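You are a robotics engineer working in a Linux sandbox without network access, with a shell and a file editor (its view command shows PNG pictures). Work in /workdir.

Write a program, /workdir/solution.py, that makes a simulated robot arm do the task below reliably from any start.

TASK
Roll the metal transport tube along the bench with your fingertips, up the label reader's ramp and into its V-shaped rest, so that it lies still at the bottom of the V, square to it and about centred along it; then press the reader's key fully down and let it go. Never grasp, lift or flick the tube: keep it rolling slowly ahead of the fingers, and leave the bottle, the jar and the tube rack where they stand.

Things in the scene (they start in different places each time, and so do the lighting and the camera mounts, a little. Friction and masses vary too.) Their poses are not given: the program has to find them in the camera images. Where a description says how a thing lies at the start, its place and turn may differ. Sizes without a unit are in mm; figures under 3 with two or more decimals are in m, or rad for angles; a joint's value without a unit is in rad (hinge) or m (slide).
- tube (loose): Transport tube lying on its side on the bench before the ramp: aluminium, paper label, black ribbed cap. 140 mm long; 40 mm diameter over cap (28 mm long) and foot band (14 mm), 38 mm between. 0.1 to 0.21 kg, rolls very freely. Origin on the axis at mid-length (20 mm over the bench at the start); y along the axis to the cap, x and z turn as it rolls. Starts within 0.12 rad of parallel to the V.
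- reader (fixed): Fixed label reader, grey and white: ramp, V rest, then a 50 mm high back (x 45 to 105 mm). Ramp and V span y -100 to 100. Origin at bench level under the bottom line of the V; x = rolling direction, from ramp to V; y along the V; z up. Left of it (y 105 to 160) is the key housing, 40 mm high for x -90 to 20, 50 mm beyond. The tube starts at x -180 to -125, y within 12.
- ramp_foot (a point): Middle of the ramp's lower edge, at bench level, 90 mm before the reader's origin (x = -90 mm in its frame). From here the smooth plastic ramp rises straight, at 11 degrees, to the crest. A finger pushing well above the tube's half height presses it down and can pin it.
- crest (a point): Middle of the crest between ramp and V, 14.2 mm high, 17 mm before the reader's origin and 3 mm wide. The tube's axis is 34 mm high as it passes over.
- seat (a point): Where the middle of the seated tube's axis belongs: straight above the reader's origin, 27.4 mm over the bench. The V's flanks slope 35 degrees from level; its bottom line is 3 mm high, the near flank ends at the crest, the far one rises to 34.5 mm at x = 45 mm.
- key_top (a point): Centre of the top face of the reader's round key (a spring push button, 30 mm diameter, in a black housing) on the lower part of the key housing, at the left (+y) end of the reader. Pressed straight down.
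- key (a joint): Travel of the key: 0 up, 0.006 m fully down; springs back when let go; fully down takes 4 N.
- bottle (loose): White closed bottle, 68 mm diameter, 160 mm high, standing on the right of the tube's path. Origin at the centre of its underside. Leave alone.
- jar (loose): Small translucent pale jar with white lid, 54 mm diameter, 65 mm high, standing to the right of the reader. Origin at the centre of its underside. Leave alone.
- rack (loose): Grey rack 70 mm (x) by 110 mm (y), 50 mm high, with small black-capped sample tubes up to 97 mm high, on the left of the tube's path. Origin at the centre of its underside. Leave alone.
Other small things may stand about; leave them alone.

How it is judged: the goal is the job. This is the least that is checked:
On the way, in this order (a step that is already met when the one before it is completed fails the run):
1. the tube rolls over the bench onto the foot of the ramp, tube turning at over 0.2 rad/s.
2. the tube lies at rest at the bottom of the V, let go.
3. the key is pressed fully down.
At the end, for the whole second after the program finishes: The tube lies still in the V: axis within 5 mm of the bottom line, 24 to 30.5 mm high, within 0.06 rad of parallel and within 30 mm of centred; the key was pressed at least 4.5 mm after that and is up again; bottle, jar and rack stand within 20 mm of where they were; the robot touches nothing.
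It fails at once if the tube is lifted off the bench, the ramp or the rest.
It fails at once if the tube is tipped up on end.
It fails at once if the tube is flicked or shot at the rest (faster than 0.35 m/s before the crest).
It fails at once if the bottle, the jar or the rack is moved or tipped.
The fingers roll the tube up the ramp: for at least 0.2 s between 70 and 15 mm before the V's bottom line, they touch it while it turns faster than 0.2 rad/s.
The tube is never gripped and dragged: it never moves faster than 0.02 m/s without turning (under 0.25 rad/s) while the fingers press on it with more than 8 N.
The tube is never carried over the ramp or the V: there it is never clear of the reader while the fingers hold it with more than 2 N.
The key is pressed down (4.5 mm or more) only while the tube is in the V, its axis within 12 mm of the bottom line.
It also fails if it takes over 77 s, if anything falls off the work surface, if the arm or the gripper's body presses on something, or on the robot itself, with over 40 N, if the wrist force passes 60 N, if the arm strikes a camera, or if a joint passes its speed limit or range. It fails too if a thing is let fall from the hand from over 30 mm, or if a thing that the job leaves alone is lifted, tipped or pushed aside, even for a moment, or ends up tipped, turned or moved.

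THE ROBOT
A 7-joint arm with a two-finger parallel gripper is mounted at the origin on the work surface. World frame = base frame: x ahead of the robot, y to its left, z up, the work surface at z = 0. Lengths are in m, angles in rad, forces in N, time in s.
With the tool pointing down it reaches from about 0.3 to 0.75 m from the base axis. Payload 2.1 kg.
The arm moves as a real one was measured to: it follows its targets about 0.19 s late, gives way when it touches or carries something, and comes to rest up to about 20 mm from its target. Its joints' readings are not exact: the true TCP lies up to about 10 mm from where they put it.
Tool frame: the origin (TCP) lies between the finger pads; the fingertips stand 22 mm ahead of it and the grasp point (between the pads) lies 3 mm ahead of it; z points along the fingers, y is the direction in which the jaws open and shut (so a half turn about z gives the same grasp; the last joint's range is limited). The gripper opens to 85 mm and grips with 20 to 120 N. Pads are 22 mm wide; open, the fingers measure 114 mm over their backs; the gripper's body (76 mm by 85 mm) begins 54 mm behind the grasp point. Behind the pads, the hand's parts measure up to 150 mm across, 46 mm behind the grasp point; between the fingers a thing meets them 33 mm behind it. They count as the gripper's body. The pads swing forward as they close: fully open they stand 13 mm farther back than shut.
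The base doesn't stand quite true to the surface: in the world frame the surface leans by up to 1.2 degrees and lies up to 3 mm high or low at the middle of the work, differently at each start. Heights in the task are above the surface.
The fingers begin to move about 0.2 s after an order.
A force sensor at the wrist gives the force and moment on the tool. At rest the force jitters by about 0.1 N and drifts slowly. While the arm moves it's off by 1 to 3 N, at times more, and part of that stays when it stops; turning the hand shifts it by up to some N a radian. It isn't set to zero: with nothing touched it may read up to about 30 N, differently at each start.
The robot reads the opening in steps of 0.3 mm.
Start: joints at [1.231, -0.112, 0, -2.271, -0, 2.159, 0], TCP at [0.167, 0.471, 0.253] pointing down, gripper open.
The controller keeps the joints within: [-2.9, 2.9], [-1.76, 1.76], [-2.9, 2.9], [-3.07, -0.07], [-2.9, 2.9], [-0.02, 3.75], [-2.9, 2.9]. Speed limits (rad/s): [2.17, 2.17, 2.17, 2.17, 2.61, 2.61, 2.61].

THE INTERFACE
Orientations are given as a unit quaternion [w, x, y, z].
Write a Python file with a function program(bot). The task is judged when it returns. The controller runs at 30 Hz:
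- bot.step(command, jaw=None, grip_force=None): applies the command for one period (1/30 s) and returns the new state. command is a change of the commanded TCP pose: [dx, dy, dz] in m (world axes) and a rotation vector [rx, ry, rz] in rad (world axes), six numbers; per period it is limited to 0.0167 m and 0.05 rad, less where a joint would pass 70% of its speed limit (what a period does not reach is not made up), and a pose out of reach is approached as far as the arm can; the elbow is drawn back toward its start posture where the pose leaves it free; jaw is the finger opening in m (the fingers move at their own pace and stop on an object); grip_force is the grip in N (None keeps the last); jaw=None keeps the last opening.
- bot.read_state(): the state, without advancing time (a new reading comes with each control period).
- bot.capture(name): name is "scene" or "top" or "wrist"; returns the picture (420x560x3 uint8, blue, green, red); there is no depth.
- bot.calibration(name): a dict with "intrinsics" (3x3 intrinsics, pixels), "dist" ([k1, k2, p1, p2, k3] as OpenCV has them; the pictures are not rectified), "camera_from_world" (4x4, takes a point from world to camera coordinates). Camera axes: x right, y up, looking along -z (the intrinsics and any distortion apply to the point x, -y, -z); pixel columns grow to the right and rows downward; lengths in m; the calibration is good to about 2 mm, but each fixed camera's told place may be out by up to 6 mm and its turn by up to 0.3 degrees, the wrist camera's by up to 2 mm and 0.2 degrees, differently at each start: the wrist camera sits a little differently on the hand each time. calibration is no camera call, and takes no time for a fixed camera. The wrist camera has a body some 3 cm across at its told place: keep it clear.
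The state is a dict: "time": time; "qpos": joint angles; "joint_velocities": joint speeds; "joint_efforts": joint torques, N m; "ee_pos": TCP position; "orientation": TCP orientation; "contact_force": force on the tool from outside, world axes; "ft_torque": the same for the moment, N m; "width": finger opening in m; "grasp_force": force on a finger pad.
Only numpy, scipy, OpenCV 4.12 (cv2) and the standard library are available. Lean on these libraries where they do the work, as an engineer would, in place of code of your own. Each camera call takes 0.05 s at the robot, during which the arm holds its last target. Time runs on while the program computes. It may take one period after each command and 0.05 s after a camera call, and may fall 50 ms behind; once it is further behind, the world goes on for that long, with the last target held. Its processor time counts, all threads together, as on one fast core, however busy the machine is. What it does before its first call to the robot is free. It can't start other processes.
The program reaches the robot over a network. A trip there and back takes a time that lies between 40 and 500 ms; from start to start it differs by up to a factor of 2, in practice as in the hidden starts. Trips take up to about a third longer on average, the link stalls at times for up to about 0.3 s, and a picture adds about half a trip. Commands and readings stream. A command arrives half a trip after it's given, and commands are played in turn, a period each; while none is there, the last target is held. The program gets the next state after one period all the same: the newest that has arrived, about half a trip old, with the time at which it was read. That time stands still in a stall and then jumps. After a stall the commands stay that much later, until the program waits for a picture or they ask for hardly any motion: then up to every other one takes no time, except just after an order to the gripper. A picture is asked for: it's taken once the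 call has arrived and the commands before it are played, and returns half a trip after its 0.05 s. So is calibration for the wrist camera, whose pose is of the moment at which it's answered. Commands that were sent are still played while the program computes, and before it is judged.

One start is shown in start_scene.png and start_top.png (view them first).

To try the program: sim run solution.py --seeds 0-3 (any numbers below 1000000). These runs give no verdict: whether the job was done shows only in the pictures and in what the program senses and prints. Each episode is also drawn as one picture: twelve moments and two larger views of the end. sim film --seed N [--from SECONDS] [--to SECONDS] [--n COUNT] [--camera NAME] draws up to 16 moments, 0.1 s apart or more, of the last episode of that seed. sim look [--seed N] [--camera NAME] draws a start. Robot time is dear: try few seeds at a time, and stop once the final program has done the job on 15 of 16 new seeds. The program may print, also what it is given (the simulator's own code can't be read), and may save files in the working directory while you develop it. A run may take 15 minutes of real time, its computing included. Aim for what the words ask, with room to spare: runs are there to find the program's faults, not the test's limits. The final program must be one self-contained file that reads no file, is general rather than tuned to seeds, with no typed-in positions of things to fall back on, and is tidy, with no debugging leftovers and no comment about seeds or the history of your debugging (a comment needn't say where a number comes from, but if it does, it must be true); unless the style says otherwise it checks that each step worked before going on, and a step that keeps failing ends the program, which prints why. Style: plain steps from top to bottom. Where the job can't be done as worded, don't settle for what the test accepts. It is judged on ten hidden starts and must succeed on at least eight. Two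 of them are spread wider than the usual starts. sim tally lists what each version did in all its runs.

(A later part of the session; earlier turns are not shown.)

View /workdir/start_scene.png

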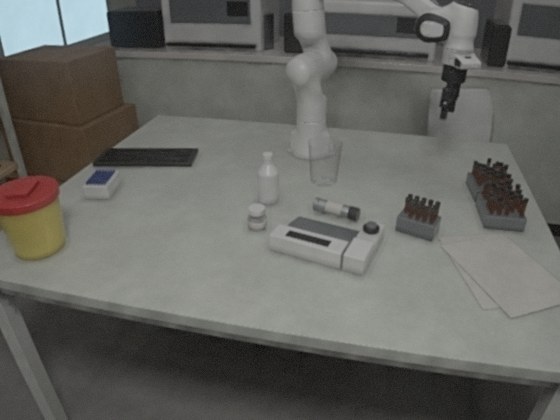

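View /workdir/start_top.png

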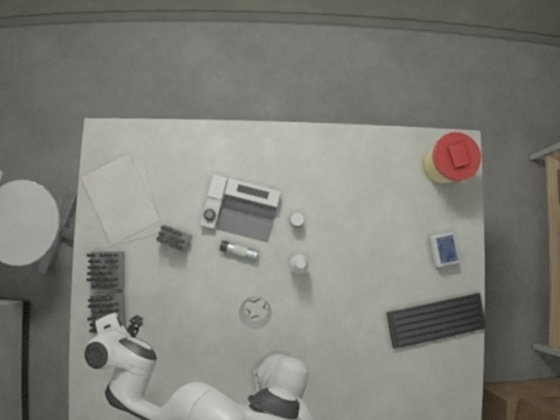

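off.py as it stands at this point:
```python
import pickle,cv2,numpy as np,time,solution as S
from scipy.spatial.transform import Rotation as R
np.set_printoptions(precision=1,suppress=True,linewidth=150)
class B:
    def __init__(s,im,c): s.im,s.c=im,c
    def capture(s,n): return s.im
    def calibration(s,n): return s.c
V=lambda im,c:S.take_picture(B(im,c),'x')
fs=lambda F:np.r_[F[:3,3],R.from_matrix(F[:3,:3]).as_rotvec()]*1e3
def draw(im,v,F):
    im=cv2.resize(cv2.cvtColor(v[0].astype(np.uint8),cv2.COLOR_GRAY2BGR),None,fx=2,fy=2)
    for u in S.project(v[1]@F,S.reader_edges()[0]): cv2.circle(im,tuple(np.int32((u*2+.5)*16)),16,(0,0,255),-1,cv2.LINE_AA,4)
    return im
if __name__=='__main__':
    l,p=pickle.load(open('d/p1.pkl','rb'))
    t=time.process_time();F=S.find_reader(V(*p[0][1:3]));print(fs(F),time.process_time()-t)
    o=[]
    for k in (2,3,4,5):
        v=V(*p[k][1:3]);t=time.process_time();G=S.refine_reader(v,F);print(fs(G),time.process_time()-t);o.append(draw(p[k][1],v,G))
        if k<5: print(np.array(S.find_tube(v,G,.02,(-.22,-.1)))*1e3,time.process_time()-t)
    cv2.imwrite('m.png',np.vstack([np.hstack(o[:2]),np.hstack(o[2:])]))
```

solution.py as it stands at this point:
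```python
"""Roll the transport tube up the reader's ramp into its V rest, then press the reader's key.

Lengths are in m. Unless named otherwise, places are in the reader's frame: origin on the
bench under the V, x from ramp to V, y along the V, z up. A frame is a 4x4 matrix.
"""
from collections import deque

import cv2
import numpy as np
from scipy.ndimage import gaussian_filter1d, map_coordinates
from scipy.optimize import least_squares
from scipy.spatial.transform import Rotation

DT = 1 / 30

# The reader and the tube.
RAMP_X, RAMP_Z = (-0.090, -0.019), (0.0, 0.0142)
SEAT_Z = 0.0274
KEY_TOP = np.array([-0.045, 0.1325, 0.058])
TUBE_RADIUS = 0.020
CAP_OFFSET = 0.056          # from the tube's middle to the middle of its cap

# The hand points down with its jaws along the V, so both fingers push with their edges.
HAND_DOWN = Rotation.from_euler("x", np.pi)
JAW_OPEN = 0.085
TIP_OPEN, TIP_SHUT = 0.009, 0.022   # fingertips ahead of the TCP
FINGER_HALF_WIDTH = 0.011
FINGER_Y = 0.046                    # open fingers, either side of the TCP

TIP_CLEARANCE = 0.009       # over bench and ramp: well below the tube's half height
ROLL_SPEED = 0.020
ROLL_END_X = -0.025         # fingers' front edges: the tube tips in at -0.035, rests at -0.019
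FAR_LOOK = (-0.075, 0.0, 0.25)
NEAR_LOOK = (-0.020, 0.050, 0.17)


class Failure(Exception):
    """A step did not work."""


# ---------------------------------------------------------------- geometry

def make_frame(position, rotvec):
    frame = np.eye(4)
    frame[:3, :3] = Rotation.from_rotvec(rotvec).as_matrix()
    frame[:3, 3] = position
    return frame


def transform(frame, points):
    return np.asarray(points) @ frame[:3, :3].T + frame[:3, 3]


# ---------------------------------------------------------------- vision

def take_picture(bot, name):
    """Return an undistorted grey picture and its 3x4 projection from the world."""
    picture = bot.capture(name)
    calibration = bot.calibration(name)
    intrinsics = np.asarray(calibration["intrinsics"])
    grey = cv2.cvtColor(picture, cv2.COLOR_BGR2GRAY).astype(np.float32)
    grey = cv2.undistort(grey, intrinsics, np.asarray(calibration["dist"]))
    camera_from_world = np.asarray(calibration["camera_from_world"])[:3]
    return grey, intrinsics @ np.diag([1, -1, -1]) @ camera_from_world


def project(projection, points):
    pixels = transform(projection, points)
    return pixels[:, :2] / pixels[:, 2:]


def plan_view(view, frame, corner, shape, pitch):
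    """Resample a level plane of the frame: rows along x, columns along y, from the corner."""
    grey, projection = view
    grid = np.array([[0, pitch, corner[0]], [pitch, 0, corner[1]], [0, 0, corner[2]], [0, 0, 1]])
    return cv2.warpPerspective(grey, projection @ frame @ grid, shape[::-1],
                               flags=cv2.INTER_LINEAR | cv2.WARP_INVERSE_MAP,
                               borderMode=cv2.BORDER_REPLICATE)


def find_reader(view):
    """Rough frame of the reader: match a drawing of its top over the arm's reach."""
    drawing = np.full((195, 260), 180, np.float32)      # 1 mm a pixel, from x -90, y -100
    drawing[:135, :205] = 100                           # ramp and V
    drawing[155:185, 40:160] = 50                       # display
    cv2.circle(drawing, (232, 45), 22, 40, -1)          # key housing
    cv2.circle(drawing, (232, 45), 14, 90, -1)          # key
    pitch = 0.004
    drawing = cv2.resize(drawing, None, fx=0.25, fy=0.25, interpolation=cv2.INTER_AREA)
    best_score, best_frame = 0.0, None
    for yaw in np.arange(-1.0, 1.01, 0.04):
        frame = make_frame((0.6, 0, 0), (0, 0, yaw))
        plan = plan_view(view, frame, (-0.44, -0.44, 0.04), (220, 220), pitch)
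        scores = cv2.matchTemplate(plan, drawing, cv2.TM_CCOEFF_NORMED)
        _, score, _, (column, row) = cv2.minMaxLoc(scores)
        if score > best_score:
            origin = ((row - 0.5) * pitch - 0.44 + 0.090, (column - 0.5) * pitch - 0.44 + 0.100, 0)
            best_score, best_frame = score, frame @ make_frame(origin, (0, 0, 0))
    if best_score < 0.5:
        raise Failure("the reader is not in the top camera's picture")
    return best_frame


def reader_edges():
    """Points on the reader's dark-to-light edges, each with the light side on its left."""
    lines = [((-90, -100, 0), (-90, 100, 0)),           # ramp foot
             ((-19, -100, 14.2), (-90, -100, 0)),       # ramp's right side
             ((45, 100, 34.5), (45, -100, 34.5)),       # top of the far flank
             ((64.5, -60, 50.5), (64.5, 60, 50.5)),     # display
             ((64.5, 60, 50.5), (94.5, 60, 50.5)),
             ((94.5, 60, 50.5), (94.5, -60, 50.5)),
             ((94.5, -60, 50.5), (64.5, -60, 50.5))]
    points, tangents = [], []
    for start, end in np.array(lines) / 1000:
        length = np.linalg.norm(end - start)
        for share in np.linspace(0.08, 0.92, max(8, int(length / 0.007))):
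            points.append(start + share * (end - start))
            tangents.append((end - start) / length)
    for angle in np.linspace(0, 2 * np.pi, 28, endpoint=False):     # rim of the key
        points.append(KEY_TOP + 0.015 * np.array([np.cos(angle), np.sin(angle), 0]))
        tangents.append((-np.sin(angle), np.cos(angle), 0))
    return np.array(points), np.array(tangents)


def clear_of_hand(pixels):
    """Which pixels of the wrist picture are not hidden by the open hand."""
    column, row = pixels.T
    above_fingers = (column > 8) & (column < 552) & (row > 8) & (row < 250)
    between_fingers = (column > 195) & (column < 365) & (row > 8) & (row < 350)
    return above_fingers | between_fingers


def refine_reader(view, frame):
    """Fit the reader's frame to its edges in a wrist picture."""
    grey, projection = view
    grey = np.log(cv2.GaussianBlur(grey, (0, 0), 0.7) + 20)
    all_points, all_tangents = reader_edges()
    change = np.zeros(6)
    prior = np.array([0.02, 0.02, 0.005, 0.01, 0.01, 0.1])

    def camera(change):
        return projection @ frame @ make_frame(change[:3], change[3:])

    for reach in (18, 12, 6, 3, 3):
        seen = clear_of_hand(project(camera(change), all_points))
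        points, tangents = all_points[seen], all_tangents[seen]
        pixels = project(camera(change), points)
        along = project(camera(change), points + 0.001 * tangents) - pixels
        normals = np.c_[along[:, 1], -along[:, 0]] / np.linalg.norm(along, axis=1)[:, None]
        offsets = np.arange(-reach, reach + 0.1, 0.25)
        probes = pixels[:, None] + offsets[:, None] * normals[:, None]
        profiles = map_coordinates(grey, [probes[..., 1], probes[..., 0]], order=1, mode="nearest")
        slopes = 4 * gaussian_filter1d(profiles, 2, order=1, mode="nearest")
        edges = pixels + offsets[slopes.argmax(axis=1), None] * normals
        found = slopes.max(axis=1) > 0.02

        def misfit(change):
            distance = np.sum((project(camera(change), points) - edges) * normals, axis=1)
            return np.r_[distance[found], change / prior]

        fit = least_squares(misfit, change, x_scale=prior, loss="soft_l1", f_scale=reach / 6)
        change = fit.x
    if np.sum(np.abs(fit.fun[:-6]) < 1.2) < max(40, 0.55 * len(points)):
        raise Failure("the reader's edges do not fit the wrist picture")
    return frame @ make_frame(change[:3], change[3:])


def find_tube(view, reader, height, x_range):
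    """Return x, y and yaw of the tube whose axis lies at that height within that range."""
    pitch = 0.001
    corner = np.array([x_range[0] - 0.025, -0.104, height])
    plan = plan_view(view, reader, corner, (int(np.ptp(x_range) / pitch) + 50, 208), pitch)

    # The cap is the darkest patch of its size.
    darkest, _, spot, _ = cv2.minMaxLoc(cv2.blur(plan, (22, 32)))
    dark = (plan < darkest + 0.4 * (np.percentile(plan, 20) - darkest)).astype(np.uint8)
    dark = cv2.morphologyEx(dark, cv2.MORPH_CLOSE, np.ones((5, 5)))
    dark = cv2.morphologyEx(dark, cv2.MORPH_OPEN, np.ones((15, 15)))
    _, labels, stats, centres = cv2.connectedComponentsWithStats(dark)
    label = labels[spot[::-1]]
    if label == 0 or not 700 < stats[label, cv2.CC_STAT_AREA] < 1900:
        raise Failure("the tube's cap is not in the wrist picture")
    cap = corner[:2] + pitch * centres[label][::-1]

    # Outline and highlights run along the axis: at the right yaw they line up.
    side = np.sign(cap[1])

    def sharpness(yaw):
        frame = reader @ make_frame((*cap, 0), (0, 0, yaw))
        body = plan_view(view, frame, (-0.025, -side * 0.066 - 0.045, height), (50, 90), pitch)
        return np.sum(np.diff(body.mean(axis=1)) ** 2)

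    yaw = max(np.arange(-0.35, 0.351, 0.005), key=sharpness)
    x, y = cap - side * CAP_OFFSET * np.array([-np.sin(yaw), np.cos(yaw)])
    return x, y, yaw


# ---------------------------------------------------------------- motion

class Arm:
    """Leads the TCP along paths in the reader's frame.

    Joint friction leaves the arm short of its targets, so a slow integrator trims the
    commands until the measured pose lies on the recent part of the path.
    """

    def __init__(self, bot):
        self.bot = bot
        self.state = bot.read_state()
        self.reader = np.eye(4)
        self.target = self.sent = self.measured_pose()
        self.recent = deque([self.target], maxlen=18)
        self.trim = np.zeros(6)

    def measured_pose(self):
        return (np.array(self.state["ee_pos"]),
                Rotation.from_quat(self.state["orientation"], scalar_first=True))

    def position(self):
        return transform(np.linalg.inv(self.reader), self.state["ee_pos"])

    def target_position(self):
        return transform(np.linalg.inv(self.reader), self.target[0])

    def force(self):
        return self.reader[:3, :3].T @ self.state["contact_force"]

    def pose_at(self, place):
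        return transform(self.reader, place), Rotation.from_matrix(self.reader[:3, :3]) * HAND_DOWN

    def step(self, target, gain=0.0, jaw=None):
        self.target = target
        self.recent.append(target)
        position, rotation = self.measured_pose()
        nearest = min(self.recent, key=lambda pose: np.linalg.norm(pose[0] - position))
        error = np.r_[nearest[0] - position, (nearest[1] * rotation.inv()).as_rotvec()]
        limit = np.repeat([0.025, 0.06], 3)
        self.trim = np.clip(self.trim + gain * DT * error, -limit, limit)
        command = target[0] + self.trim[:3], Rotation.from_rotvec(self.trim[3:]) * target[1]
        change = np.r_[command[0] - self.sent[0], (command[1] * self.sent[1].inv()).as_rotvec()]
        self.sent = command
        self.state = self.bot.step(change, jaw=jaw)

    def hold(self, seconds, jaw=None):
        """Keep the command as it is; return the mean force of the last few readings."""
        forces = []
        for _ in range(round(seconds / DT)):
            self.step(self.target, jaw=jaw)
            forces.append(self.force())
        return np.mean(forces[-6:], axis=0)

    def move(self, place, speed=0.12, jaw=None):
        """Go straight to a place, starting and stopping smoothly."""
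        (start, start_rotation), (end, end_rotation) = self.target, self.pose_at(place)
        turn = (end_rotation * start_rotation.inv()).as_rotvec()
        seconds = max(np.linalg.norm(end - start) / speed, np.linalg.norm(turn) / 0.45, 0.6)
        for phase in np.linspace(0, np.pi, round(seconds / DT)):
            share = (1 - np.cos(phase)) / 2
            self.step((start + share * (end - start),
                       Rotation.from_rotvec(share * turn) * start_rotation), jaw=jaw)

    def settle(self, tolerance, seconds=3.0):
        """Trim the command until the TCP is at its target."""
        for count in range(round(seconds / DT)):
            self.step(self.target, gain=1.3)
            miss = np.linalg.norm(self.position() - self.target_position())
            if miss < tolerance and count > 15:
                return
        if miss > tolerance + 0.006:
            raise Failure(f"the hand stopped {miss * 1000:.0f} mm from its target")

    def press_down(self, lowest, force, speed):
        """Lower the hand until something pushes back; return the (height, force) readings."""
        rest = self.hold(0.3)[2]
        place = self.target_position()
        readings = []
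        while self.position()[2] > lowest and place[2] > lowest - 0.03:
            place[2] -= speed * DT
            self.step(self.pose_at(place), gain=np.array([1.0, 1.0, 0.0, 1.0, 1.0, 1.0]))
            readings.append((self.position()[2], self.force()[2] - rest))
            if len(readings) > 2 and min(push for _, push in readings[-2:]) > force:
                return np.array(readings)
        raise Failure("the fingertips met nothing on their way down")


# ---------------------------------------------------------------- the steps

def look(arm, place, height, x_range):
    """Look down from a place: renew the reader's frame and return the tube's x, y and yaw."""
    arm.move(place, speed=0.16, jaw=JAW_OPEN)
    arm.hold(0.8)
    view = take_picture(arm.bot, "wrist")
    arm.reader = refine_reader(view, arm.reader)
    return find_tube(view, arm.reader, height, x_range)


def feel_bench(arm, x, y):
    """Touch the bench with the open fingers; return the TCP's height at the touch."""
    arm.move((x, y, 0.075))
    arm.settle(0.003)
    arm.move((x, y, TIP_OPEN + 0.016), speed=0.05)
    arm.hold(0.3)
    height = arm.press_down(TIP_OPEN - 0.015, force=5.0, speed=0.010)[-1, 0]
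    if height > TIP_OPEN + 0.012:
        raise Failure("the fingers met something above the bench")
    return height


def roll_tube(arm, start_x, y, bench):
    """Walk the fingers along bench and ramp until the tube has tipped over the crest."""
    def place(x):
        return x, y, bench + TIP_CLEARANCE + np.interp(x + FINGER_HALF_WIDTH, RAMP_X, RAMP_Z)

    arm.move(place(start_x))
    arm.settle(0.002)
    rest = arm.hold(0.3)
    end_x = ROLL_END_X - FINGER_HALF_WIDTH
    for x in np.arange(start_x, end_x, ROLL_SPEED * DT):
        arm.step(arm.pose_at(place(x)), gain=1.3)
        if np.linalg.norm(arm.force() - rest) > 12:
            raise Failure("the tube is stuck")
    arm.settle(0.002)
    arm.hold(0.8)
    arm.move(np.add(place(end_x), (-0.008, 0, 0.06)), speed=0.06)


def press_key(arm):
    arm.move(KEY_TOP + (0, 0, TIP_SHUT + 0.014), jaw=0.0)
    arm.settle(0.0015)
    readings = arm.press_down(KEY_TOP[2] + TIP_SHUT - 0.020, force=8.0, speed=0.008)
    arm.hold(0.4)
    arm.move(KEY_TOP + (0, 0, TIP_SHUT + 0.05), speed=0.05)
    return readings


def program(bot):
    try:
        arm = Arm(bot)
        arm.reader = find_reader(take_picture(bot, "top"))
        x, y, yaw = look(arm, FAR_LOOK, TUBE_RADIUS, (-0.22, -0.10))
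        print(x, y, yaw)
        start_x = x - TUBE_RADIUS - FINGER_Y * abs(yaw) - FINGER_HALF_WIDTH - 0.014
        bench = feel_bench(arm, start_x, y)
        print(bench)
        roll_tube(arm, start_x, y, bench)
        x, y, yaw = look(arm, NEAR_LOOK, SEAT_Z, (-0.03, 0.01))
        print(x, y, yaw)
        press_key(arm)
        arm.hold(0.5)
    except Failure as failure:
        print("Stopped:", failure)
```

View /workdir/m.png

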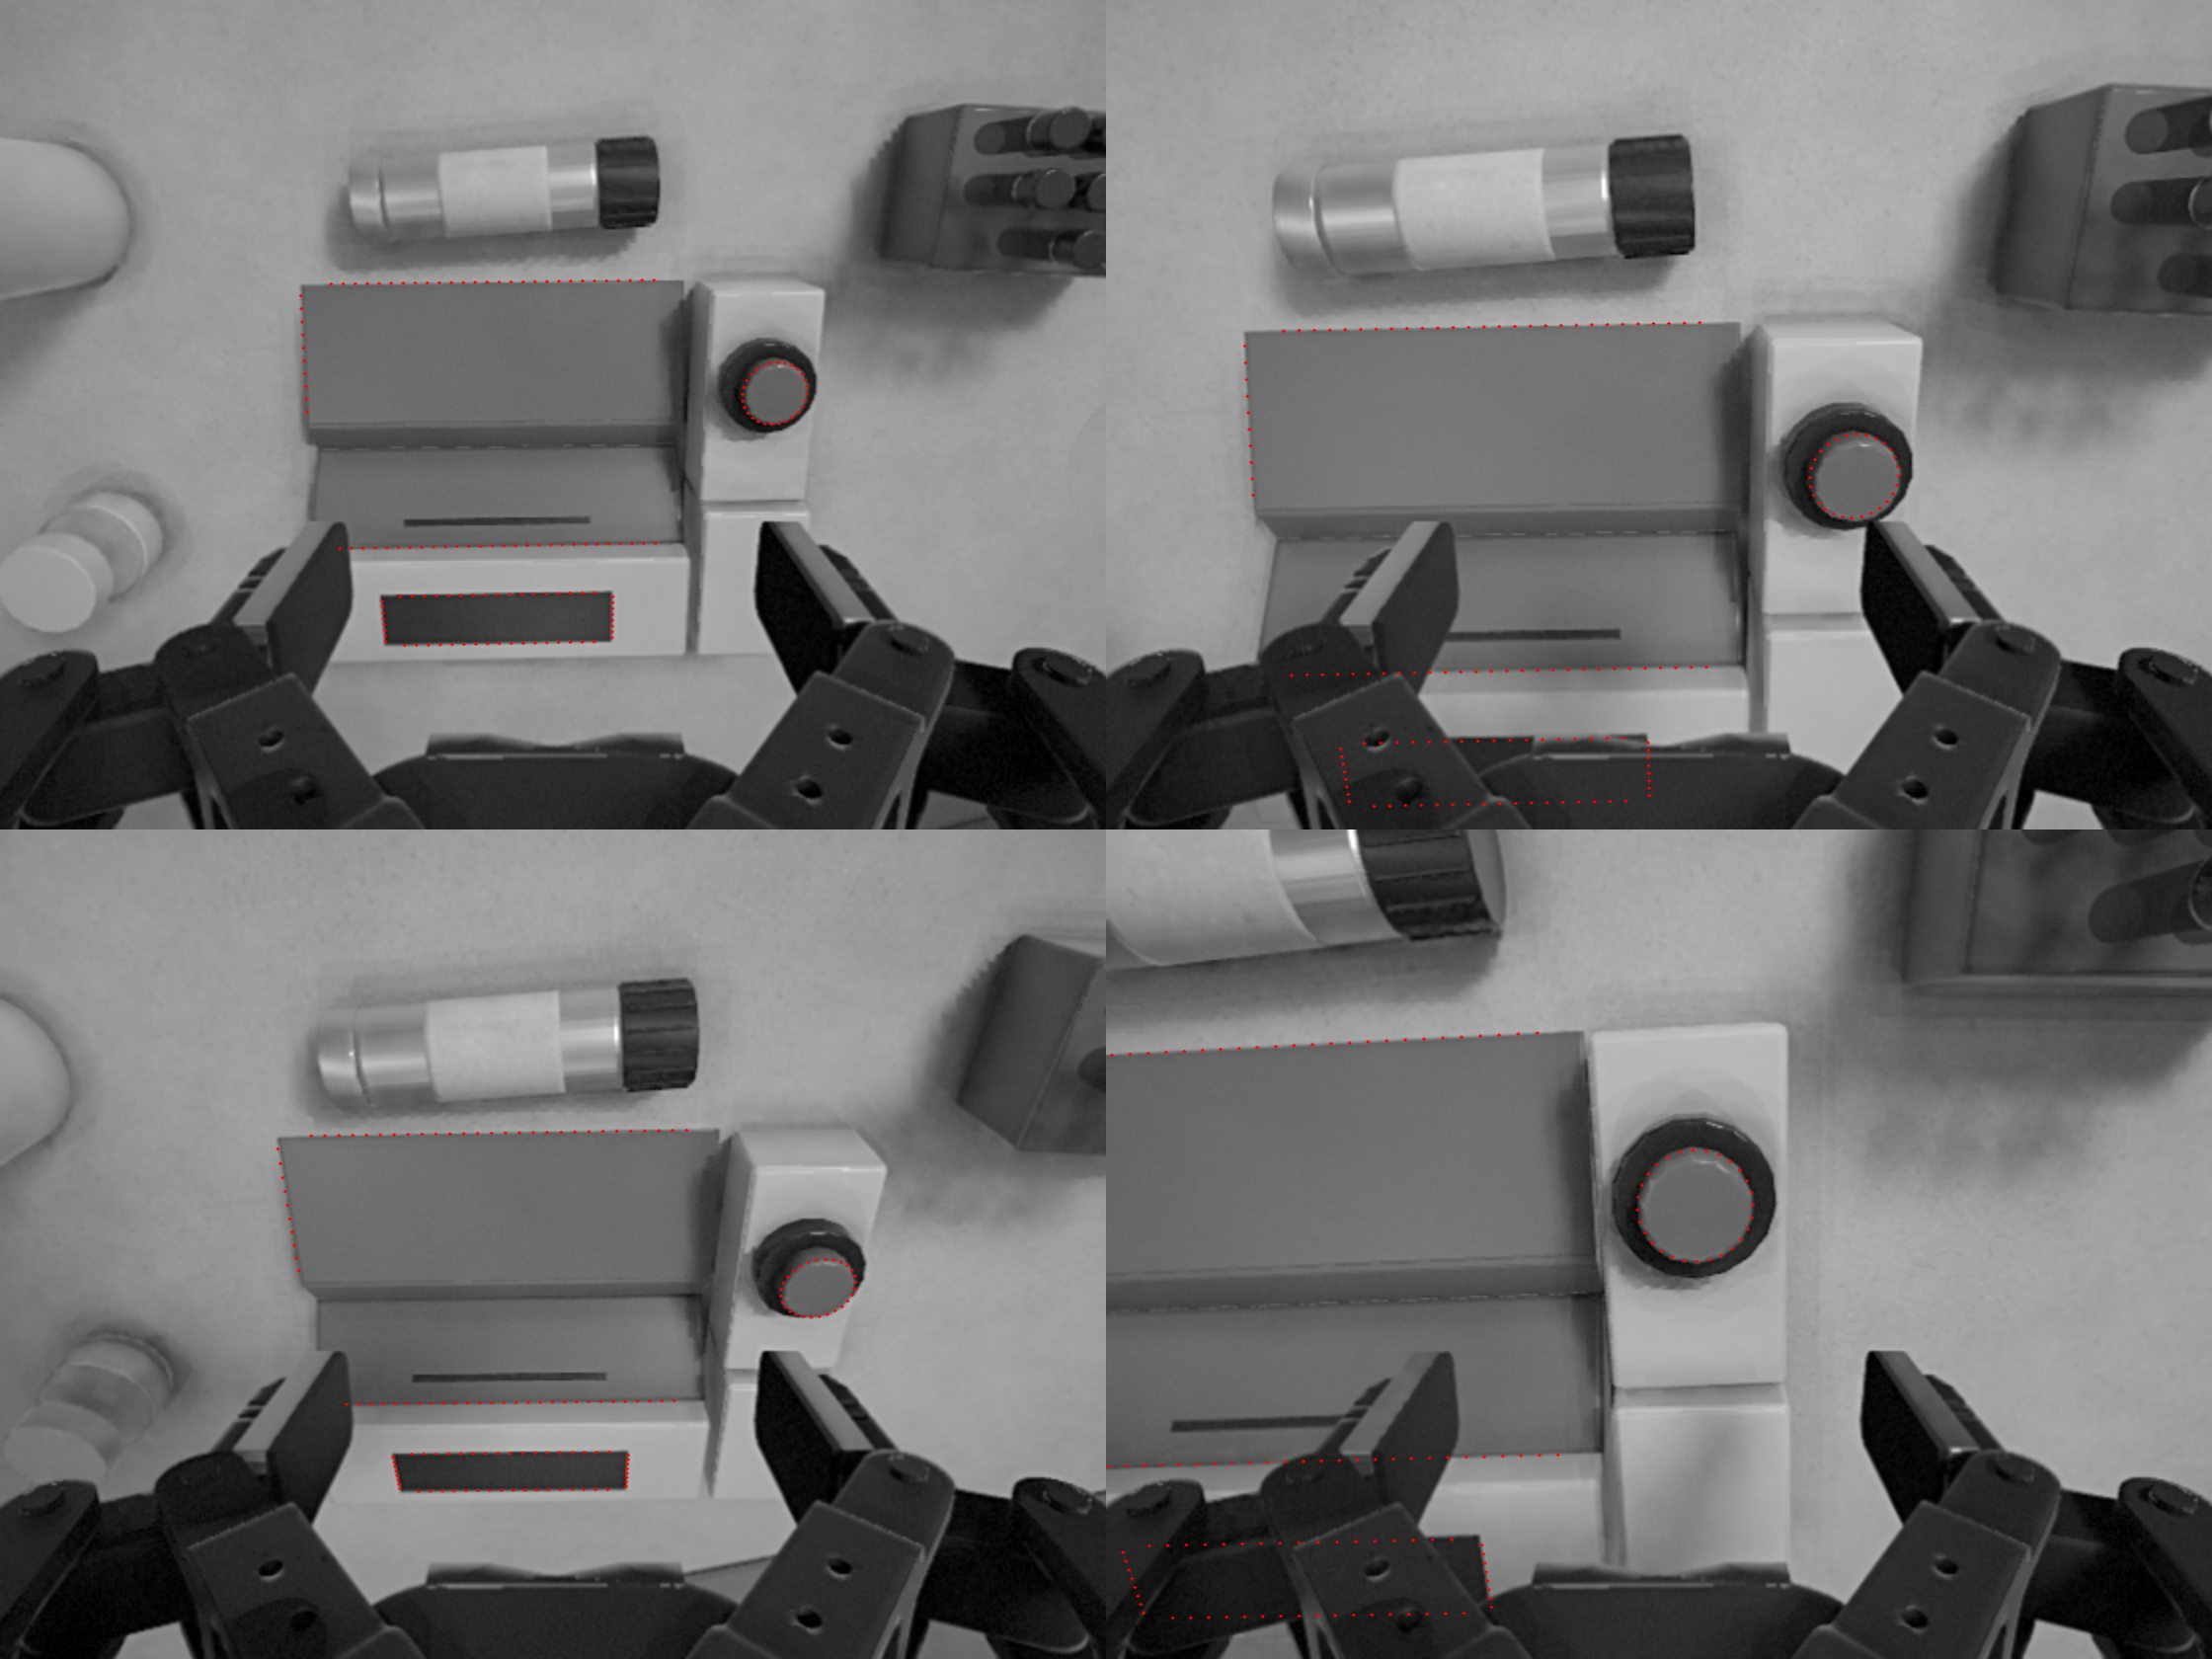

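```bash
cd /workdir; python - <<'E'
s=open('solution.py').read()
a=s.index('def refine_reader'); b=s.index('def find_tube')
s=s[:a]+'''def edges_in_picture(projection):
    """The reader's edge points that are in sight, with their pixels and normals to the light."""
    points, tangents = reader_edges()
    pixels = project(projection, points)
    along = project(projection, points + 0.001 * tangents) - pixels
    normals = np.c_[along[:, 1], -along[:, 0]] / np.linalg.norm(along, axis=1)[:, None]
    seen = clear_of_hand(pixels)
    return points[seen], pixels[seen], normals[seen]


def edge_strength(grey, pixels, normals, span):
    """Rise in brightness across an edge at each pixel, from span behind it to span ahead."""
    ahead, behind = (map_coordinates(grey, np.moveaxis(side[..., ::-1], -1, 0), order=1, mode="nearest")
                     for side in (pixels + span * normals, pixels - span * normals))
    return ahead - behind


def refine_reader(view, frame):
    """Fit the reader's frame to its edges in a wrist picture."""
    grey, projection = view
    grey = np.log(cv2.GaussianBlur(grey, (0, 0), 0.8) + 20)

    # First slide all the edges together to where they fit best.
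    _, pixels, normals = edges_in_picture(projection @ frame)
    shifts = np.mgrid[-39:40:3, -39:40:3].reshape(2, -1).T
    strength = edge_strength(grey, pixels + shifts[:, None], normals, 3.0)
    shift = shifts[np.clip(strength, -0.3, 0.3).sum(axis=1).argmax()]

    # Then look for each edge ever closer to where the fitted frame puts it.
    def camera(change):
        return projection @ frame @ make_frame(change[:3], change[3:])

    change = np.zeros(6)
    spread = np.array([0.03, 0.03, 0.006, 0.01, 0.01, 0.1])
    for reach in (9, 6, 3, 3):
        points, pixels, normals = edges_in_picture(camera(change))
        probes = pixels + shift + np.arange(-reach, reach + 0.1, 0.25)[:, None, None] * normals
        strength = edge_strength(grey, probes, normals, 1.0)
        edges = probes[strength.argmax(axis=0), np.arange(len(points))]
        found = strength.max(axis=0) > 0.04

        def misfit(change):
            distance = np.sum((project(camera(change), points) - edges) * normals, axis=1)
            return np.r_[distance[found], change / spread]

        fit = least_squares(misfit, change, x_scale=spread, loss="soft_l1", f_scale=reach / 5)
        change, shift = fit.x, 0
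    if np.sum(np.abs(fit.fun[:-6]) < 1.2) < max(40, 0.55 * len(points)):
        raise Failure("the reader's edges do not fit the wrist picture")
    return frame @ make_frame(change[:3], change[3:])


'''+s[b:]
s=s.replace('gaussian_filter1d, ','')
open('solution.py','w').write(s)
E
python off.py
cat > wrap.txt <<'E'


_program = program
def program(bot):
    import pickle, time
    rec = {'steps': [], 'pics': [], 'marks': []}
    arms = []
    _init = Arm.__init__
    def init(self, b):
        _init(self, b); arms.append(self)
    Arm.__init__ = init
    class P:
        def step(s, c, **k):
            st = bot.step(c, **k); a = arms[0]
            rec['steps'].append((st, a.target[0].copy(), a.trim.copy(), a.reader)); return st
        def read_state(s): return bot.read_state()
        def capture(s, n):
            s.im = bot.capture(n); return s.im
        def calibration(s, n):
            c = bot.calibration(n); rec['pics'].append((n, s.im, c, bot.read_state(), arms[0].reader)); return c
    g = globals(); old = {}
    def spy(name):
        f = old[name] = g[name]
        def w(*a, **k):
            i = len(rec['steps']); r = f(*a, **k); rec['marks'].append((name, i, len(rec['steps']), r)); return r
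        g[name] = w
    for n in ('look', 'feel_bench', 'roll_tube', 'press_key', 'find_reader', 'refine_reader', 'find_tube'): spy(n)
    try: _program(P())
    finally:
        g.update(old); Arm.__init__ = _init
        f = 'd/r%03d_%03d.pkl' % tuple(int(abs(v) * 1e5) % 1000 for v in rec['pics'][0][2]['camera_from_world'][:2, 3])
        pickle.dump(rec, open(f, 'wb')); print(f)
E
cat solution.py wrap.txt > dev.py; sim run dev.py --seeds 0
```

```text
[ 682.9  -16.9    0.     0.     0.  -320. ] 0.13498292099999998
[ 688.   -28.6    4.4   -4.8    7.7 -306.5] 0.11157507
[-134.8   10.8   60. ] 0.17005626400000007
[ 688.5  -27.4    6.    -5.6  -12.6 -299.9] 0.09067220200000015
[-134.5    9.6   60. ] 0.14949177800000002
[ 687.   -23.4    7.2   -6.8    9.6 -308.2] 0.09861089199999995
[-133.9    9.7   75. ] 0.162101222
[ 689.8  -27.     5.6    6.2  -20.7 -298.8] 0.07733953299999996
seed 0: ran (28.22 s)
  peaks (forces smoothed over 0.04 s; joint_speed as a share of its limit): {'wrist_N': 7.5, 'joint_speed': 0.24}
  printed:
    -0.13372737619826133 0.010164743482398021 0.05000000000000038
    0.00828876352701386
    Stopped: the tube's cap is not in the wrist picture
    d/r028_192.pkl
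seed 0 drawn, picture: /workdir/pics/film_3_0.png
1 run
```

View /workdir/pics/film_3_0.png

```bash
cd /workdir; cat > show.py <<'E'
import sys
from off import *
def plot(series,t,lo,hi,W=900,H=170,label=''):
    im=np.full((H,W,3),255,np.uint8)
    X=lambda v:(v-t[0])/(t[-1]-t[0])*(W-1); Y=lambda v:(hi-v)/(hi-lo)*(H-1)
    for k in range(int(t[0])+1,int(t[-1])+1): cv2.line(im,(int(X(k)),0),(int(X(k)),H),(225,)*3); cv2.putText(im,str(k),(int(X(k)),H-3),0,.35,(0,0,0))
    for v in np.linspace(lo,hi,5): cv2.line(im,(0,int(Y(v))),(W,int(Y(v))),(200,)*3); cv2.putText(im,'%g'%v,(0,int(Y(v))+9),0,.35,(0,0,0))
    for s,c in zip(series,[(0,0,255),(0,160,0),(255,0,0),(0,0,0)]): cv2.polylines(im,[np.int32(np.c_[X(t),Y(s)])],False,c,1,cv2.LINE_AA)
    cv2.putText(im,label,(60,14),0,.5,(0,0,0)); return im
def load(f):
    r=pickle.load(open(f,'rb')); st=r['steps']
    r['t']=np.array([s[0]['time'] for s in st]); 
    r['p']=np.array([S.transform(np.linalg.inv(s[3]),s[0]['ee_pos']) for s in st])*1e3
    r['g']=np.array([S.transform(np.linalg.inv(s[3]),s[1]) for s in st])*1e3
    r['f']=np.array([s[3][:3,:3].T@s[0]['contact_force'] for s in st])
    r['r']=np.array([(R.from_matrix(s[3][:3,:3].T)*R.from_quat(s[0]['orientation'],scalar_first=True)*S.HAND_DOWN.inv()).as_rotvec() for s in st])*1e3
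    r['m']={m[0]:m for m in r['marks']}
    return r
if __name__=='__main__':
  cols=[]
  for f in sys.argv[1:]:
    r=load(f); t,p,g,F,m=r['t'],r['p'],r['g'],r['f'],r['m']
    for k in r['marks']:
        if 'reader' in k[0]: print(k[0],fs(k[3]))
    a=m['feel_bench'][2]-60; b=len(t)
    sl=slice(a,b); z=p[:,2]-m['feel_bench'][3]*1e3-np.interp(p[:,0]+11,[-90,-19],[0,14.2])
    col=[plot([p[sl,0],g[sl,0]],t[sl],-240,0,label=f+' x'),plot([z[sl],(p-g)[sl,1]],t[sl],-10,30,label='clearance, y err'),plot(list(r['r'][sl].T),t[sl],-40,40,label='rot'),plot(list((F[sl]-F[a]).T),t[sl],-6,14,H=250,label='F')]
    w=[x for x in r['pics'] if x[0]=='wrist']; fr=[k[3] for k in r['marks'] if k[0]=='refine_reader']
    ims=[cv2.resize(draw(x[1],V(*x[1:3]),G),(450,338),interpolation=cv2.INTER_AREA) for x,G in zip(w,fr+[w[-1][4]]*3)]
    col.append(np.hstack([ims[0],ims[-1]])); cols.append(np.vstack(col))
  cv2.imwrite('m.png',np.hstack(cols))
E
python show.py d/r028_192.pkl
```

View /workdir/m.png

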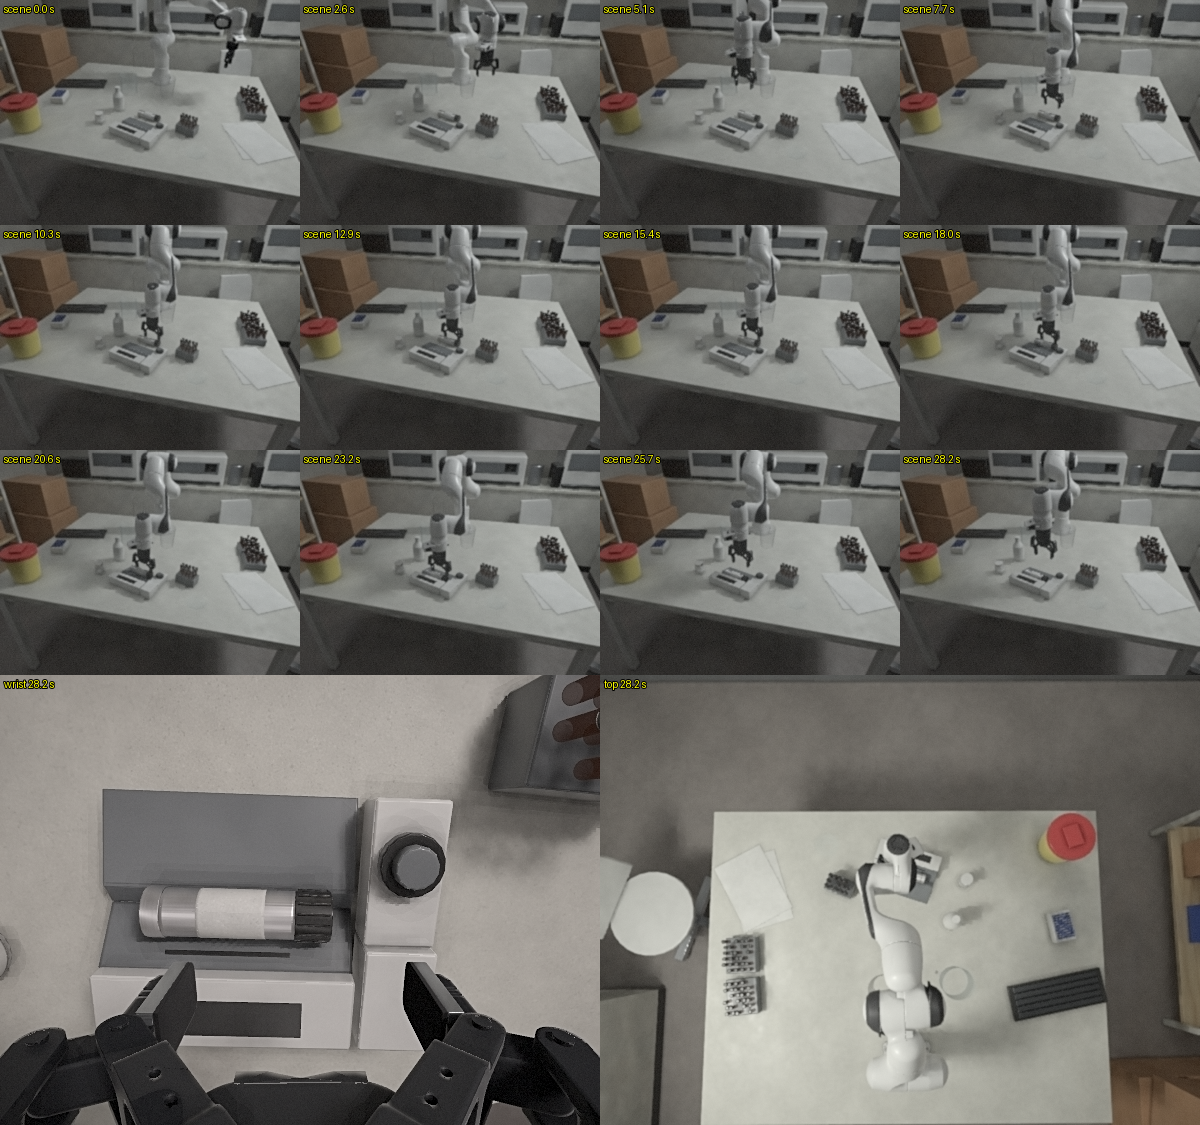

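```text
find_reader [ 682.9  -16.9    0.     0.     0.  -320. ]
refine_reader [ 687.6  -28.2    4.6   -6.9    7.9 -306.4]
refine_reader [ 687.8  -29.4    3.8   -4.4   -0.1 -300.7]
```

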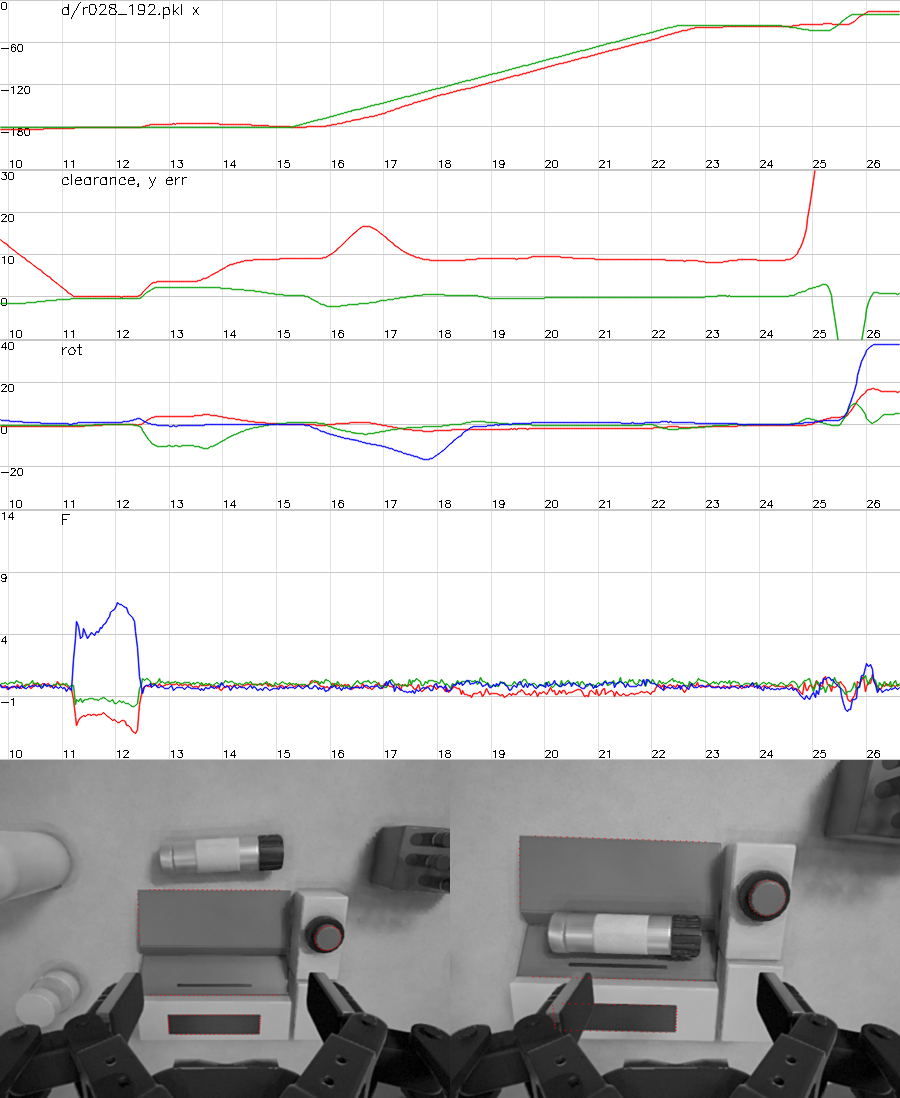

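```bash
cd /workdir; python - <<'E'
s=open('solution.py').read()
a=s.index('def find_tube'); b=s.index('# ---------------------------------------------------------------- motion')
s=s[:a]+'''def find_tube(view, reader, height, x_range):
    """Return x, y and yaw of the tube whose axis lies at that height within that range."""
    pitch = 0.001
    drawing = np.full((53, 153), 130, np.float32)       # 1 mm a pixel, cap toward +y
    drawing[7:46, 6:118] = 150                          # metal
    drawing[7:46, 44:94] = 180                          # label
    drawing[6:47, 118:147] = 40                         # cap
    corner = (x_range[0] - 0.026, -0.120, height)
    shape = (round(np.ptp(x_range) / pitch) + 53, 241)
    best_score = 0.0
    for yaw in np.arange(-0.24, 0.25, 0.06):
        frame = make_frame((0, 0, 0), (0, 0, yaw))
        frame[:3, 3] = (np.eye(3) - frame[:3, :3]) @ (np.mean(x_range), 0, 0)
        plan = plan_view(view, reader @ frame, corner, shape, pitch)
        for pattern in (drawing, drawing[:, ::-1]):
            _, score, _, (column, row) = cv2.minMaxLoc(
                cv2.matchTemplate(plan, pattern, cv2.TM_CCOEFF_NORMED))
            if score > best_score:
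                best_score = score
                x, y, _ = transform(frame, corner + pitch * np.array([row + 26, column + 76, 0]))
    print("score", best_score)
    if best_score < 0.5:
        raise Failure("the tube is not in the wrist picture")

    # Outline and highlights run along the axis: at the right yaw they line up.
    def sharpness(yaw):
        frame = reader @ make_frame((x, y, 0), (0, 0, yaw))
        body = plan_view(view, frame, (-0.024, -0.068, height), (49, 137), pitch)
        return np.sum(np.diff(body.mean(axis=1)) ** 2)

    return x, y, max(np.arange(-0.3, 0.301, 0.005), key=sharpness)


'''+s[b:]
s=s.replace('''    for x in np.arange(start_x, end_x, ROLL_SPEED * DT):
''','''    # The joints break free one by one, so the hand creeps at first to keep its height.
    creep = np.arange(start_x, start_x + 0.022, CREEP_SPEED * DT)
    for x in np.r_[creep, np.arange(creep[-1], end_x, ROLL_SPEED * DT)]:
''').replace("ROLL_SPEED = 0.020","CREEP_SPEED, ROLL_SPEED = 0.006, 0.018").replace("(-0.008, 0, 0.06)), speed=0.06","(-0.030, 0, 0.045)), speed=0.04").replace("TIP_CLEARANCE = 0.009","TIP_CLEARANCE = 0.008")
s=s.replace("CAP_OFFSET = 0.056          # from the tube's middle to the middle of its cap\n","")
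open('solution.py','w').write(s)
E
cat > vis.py <<'E'
import sys,glob
from off import *
for f in sys.argv[1:] or sorted(glob.glob('d/r*.pkl')):
    r=pickle.load(open(f,'rb')); P=r['pics']; F=S.find_reader(V(*P[0][1:3])); print(f,fs(F))
    for i,x in enumerate(P[1:]):
      try:
        v=V(*x[1:3]); F=S.refine_reader(v,F); t=time.process_time()
        print('   ',fs(F),np.array(S.find_tube(v,F,*[(.02,(-.22,-.1)),(.0274,(-.03,.015))][i>0]))*1e3,round(time.process_time()-t,2))
      except S.Failure as e: print(e)
E
python vis.py; cat solution.py wrap.txt > dev.py; sim run dev.py --seeds 1-2
```

```text
d/r028_192.pkl [ 682.9  -16.9    0.     0.     0.  -320. ]
score 0.8336744904518127
    [ 687.6  -28.2    4.6   -6.9    7.9 -306.4] [-141.3   10.9   40. ] 0.06
score 0.7595303058624268
    [ 687.8  -29.4    3.8   -4.4   -0.1 -300.7] [ 0. 11. -5.] 0.07
seed 1: ran (43.14 s)
  peaks (forces smoothed over 0.04 s; joint_speed as a share of its limit): {'wrist_N': 9.09, 'joint_speed': 0.25}
  printed:
    score 0.7525411248207092
    -0.17599628538134324 -0.002262488452705151 -0.009999999999999731
    0.009468544315809879
    score 0.7746314406394958
    -0.0014359431859392682 -0.007527079837861423 -0.009999999999999731
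    d/r447_712.pkl
seed 2: ran (40.86 s)
  peaks (forces smoothed over 0.04 s; joint_speed as a share of its limit): {'wrist_N': 10.14, 'joint_speed': 0.32}
  printed:
    score 0.8096255660057068
    -0.152306642109013 0.008764259487326276 -0.12499999999999983
    0.009338215746369342
    score 0.827832043170929
    -0.000999999999999994 -0.00399999999999999 -0.004999999999999727
    d/r808_611.pkl
seed 1 drawn, picture: /workdir/pics/film_5_1.png
seed 2 drawn, picture: /workdir/pics/film_5_2.png
2 run
```

```bash
cd /workdir; python show.py d/r447_712.pkl d/r808_611.pkl; python -c "
from show import *
for f in ['d/r447_712.pkl','d/r808_611.pkl']:
    r=load(f); k=r['m']['press_key']; print(np.round(k[3][-75::3]*[1e3,1],1).T); print(r['p'][k[2]-70], r['steps'][-1][0]['width'])
"
```

View /workdir/m.png

```text
find_reader [622.6 237.1   0.    0.    0.  320. ]
refine_reader [638.8 217.6  -0.4 -36.8  17.3 302.4]
refine_reader [639.1 217.9  -0.8 -36.7   0.9 311.6]
find_reader [ 717.6   18.2    0.     0.     0.  -280. ]
refine_reader [ 720.     9.    -0.3   -0.2    9.5 -257.5]
refine_reader [ 720.4    8.9    0.   -23.1   -2.8 -256.2]
[[90.4 90.3 90.1 90.  89.9 89.8 89.6 89.3 88.8 88.3 87.8 87.4 87.  86.5 86.1 85.7 85.4 85.4 85.4 85.4 85.4 85.4 85.3 85.3 85.3]
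 [ 1.6  1.7  1.8  1.8  1.7  1.8  2.1  2.1  2.5  2.7  2.7  2.9  3.1  3.5  3.7  3.8  5.1  5.2  5.5  6.   6.3  6.6  7.3  7.6  7.8]]
[-46.5 131.8  85.4] 0.0
[[91.8 91.6 91.5 91.5 91.1 90.6 90.1 89.6 89.3 88.8 88.4 88.  87.6 87.1 86.7 86.3 85.9 85.5 85.4 85.4 85.4 85.3 85.3 85.3 85.3]
 [ 0.1  1.   1.1  1.2  1.4  1.3  1.8  2.   2.3  2.2  2.8  2.8  3.   3.2  3.4  3.6  3.6  4.1  5.2  5.5  6.1  6.6  7.2  7.6  8. ]]
[-43.4 133.6  85.4] 0.0
```

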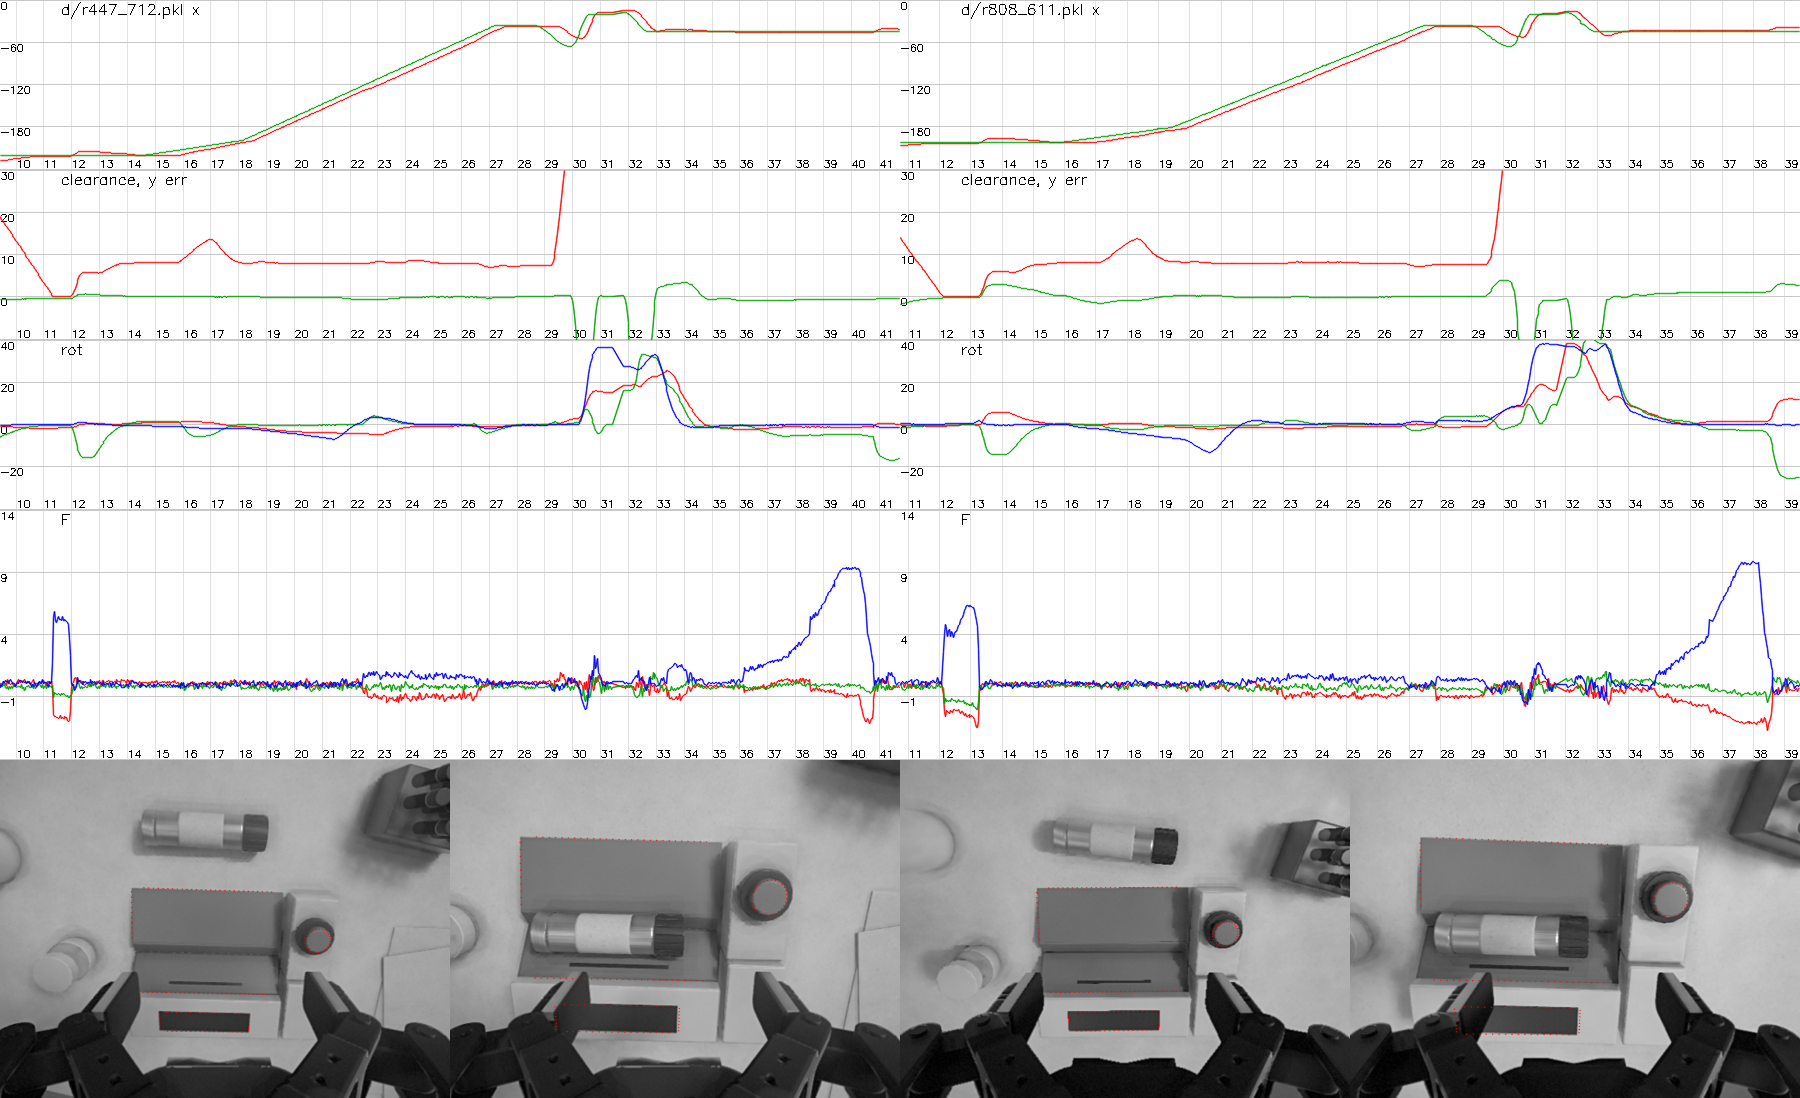

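```bash
cd /workdir; cat > ba.py <<'E'
import glob
from off import *
from scipy.optimize import least_squares
views=[]
l,p=pickle.load(open('d/p1.pkl','rb')); F=S.find_reader(V(*p[0][1:3]))
for k in (2,3,4,5): v=V(*p[k][1:3]); views.append((v,S.refine_reader(v,F)))
for f in sorted(glob.glob('d/r*.pkl')):
    r=pickle.load(open(f,'rb')); fr=[k[3] for k in r['marks'] if k[0]=='refine_reader']
    for x,G in zip(r['pics'][1:],fr): views.append((V(*x[1:3]),G))
def model(q):
    kx,ky,kz,kr,x0,x1,dy,dz,fx=q
    L=[((fx,-100,0),(fx,100,0)),((-19,-100,14.2),(-90,-100,0)),((45,100,34.5),(45,-100,34.5)),((x0,-dy,dz),(x0,dy,dz)),((x0,dy,dz),(x1,dy,dz)),((x1,dy,dz),(x1,-dy,dz)),((x1,-dy,dz),(x0,-dy,dz)),((-90,100,0),(-80,100,2))]
    P=[];T=[]
    for a,b in np.array(L,float):
        for s in np.linspace(.08,.92,14): P.append(a+s*(b-a));T.append((b-a)/np.linalg.norm(b-a))
    for a in np.linspace(0,6.283,28,endpoint=False): P.append((kx+kr*np.cos(a),ky+kr*np.sin(a),kz));T.append((-np.sin(a),np.cos(a),0))
    return np.array(P)/1e3,np.array(T)
q=np.array([-45,132.5,58,15,64.5,94.5,60,50.5,-90.]); obs=[]
for v,G in views:
    P,T=model(q); C=v[1]@G; px=S.project(C,P); al=S.project(C,P+.001*T)-px; n=np.c_[al[:,1],-al[:,0]]/np.linalg.norm(al,axis=1)[:,None]
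    g=np.log(cv2.GaussianBlur(v[0],(0,0),.8)+20); pr=px+np.arange(-3,3.1,.1)[:,None,None]*n; st=S.edge_strength(g,pr,n,1.)
    obs.append((pr[st.argmax(0),np.arange(len(P))],n,(st.max(0)>.05)&S.clear_of_hand(px)))
for fixky in (0,1):
  def res(x):
    P,_=model(x[:9]); o=[[(x[7]-50.5)*3,(x[1]-132.5)*fixky*20,(x[8]+90)*10]]
    for i,((v,G),(e,n,ok)) in enumerate(zip(views,obs)):
        c=x[9+6*i:15+6*i]/1e3; o.append(np.sum((S.project(v[1]@G@S.make_frame(c[:3],c[3:]),P)-e)*n,1)[ok])
    return np.concatenate(o)
  r=least_squares(res,np.r_[q,np.zeros(6*len(views))],loss='soft_l1',f_scale=.4); print(r.x[:9],r.cost,np.median(abs(r.fun))*10)
  for i,(v,G) in enumerate(views): c=r.x[9+6*i:15+6*i]/1e3; print(fs(G@S.make_frame(c[:3],c[3:])))
E
python ba.py
```

```text
[-44.8 132.4  60.6  14.8  63.   92.   59.3  50.5 -89.3] 115.35565700433956 2.7795163762765713
[ 687.6  -28.9    6.7   -2.   -19.2 -304.6]
[ 687.9  -27.6    6.6   -3.8  -25.9 -300.8]
[ 687.1  -23.7    7.4   -3.5  -13.7 -300.1]
[ 689.5  -26.2    5.8   14.8  -34.3 -299. ]
[ 687.4  -28.5    6.2  -11.9  -19.6 -306.3]
[ 687.6  -29.4    5.6    1.5  -16.4 -297.9]
[638.6 217.3   1.4 -35.8 -14.5 301.1]
[639.  217.1   1.2 -19.2 -21.1 309.8]
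[ 719.5    8.8    2.1   -2.7  -19.4 -255.3]
[ 719.7    8.2    2.1  -21.   -31.2 -262.5]
[-44.8 132.5  60.4  14.8  63.   92.   59.3  50.5 -89.3] 115.36562867732661 2.7421117320922517
[ 687.6  -28.9    6.7   -2.   -19.5 -304.6]
[ 687.9  -27.6    6.6   -3.6  -25.8 -300.8]
[ 687.1  -23.7    7.4   -2.9  -13.5 -299.9]
[ 689.5  -26.2    5.7   16.5  -35.3 -299. ]
[ 687.4  -28.5    6.2  -12.   -19.7 -306.3]
[ 687.6  -29.4    5.6    1.3  -17.  -297.9]
[638.6 217.3   1.4 -35.6 -14.4 301.2]
[638.9 217.1   1.2 -19.  -21.6 309.9]
[ 719.5    8.8    2.1   -2.4  -19.5 -255.2]
[ 719.6    8.2    2.1  -20.8  -31.8 -262.4]
```

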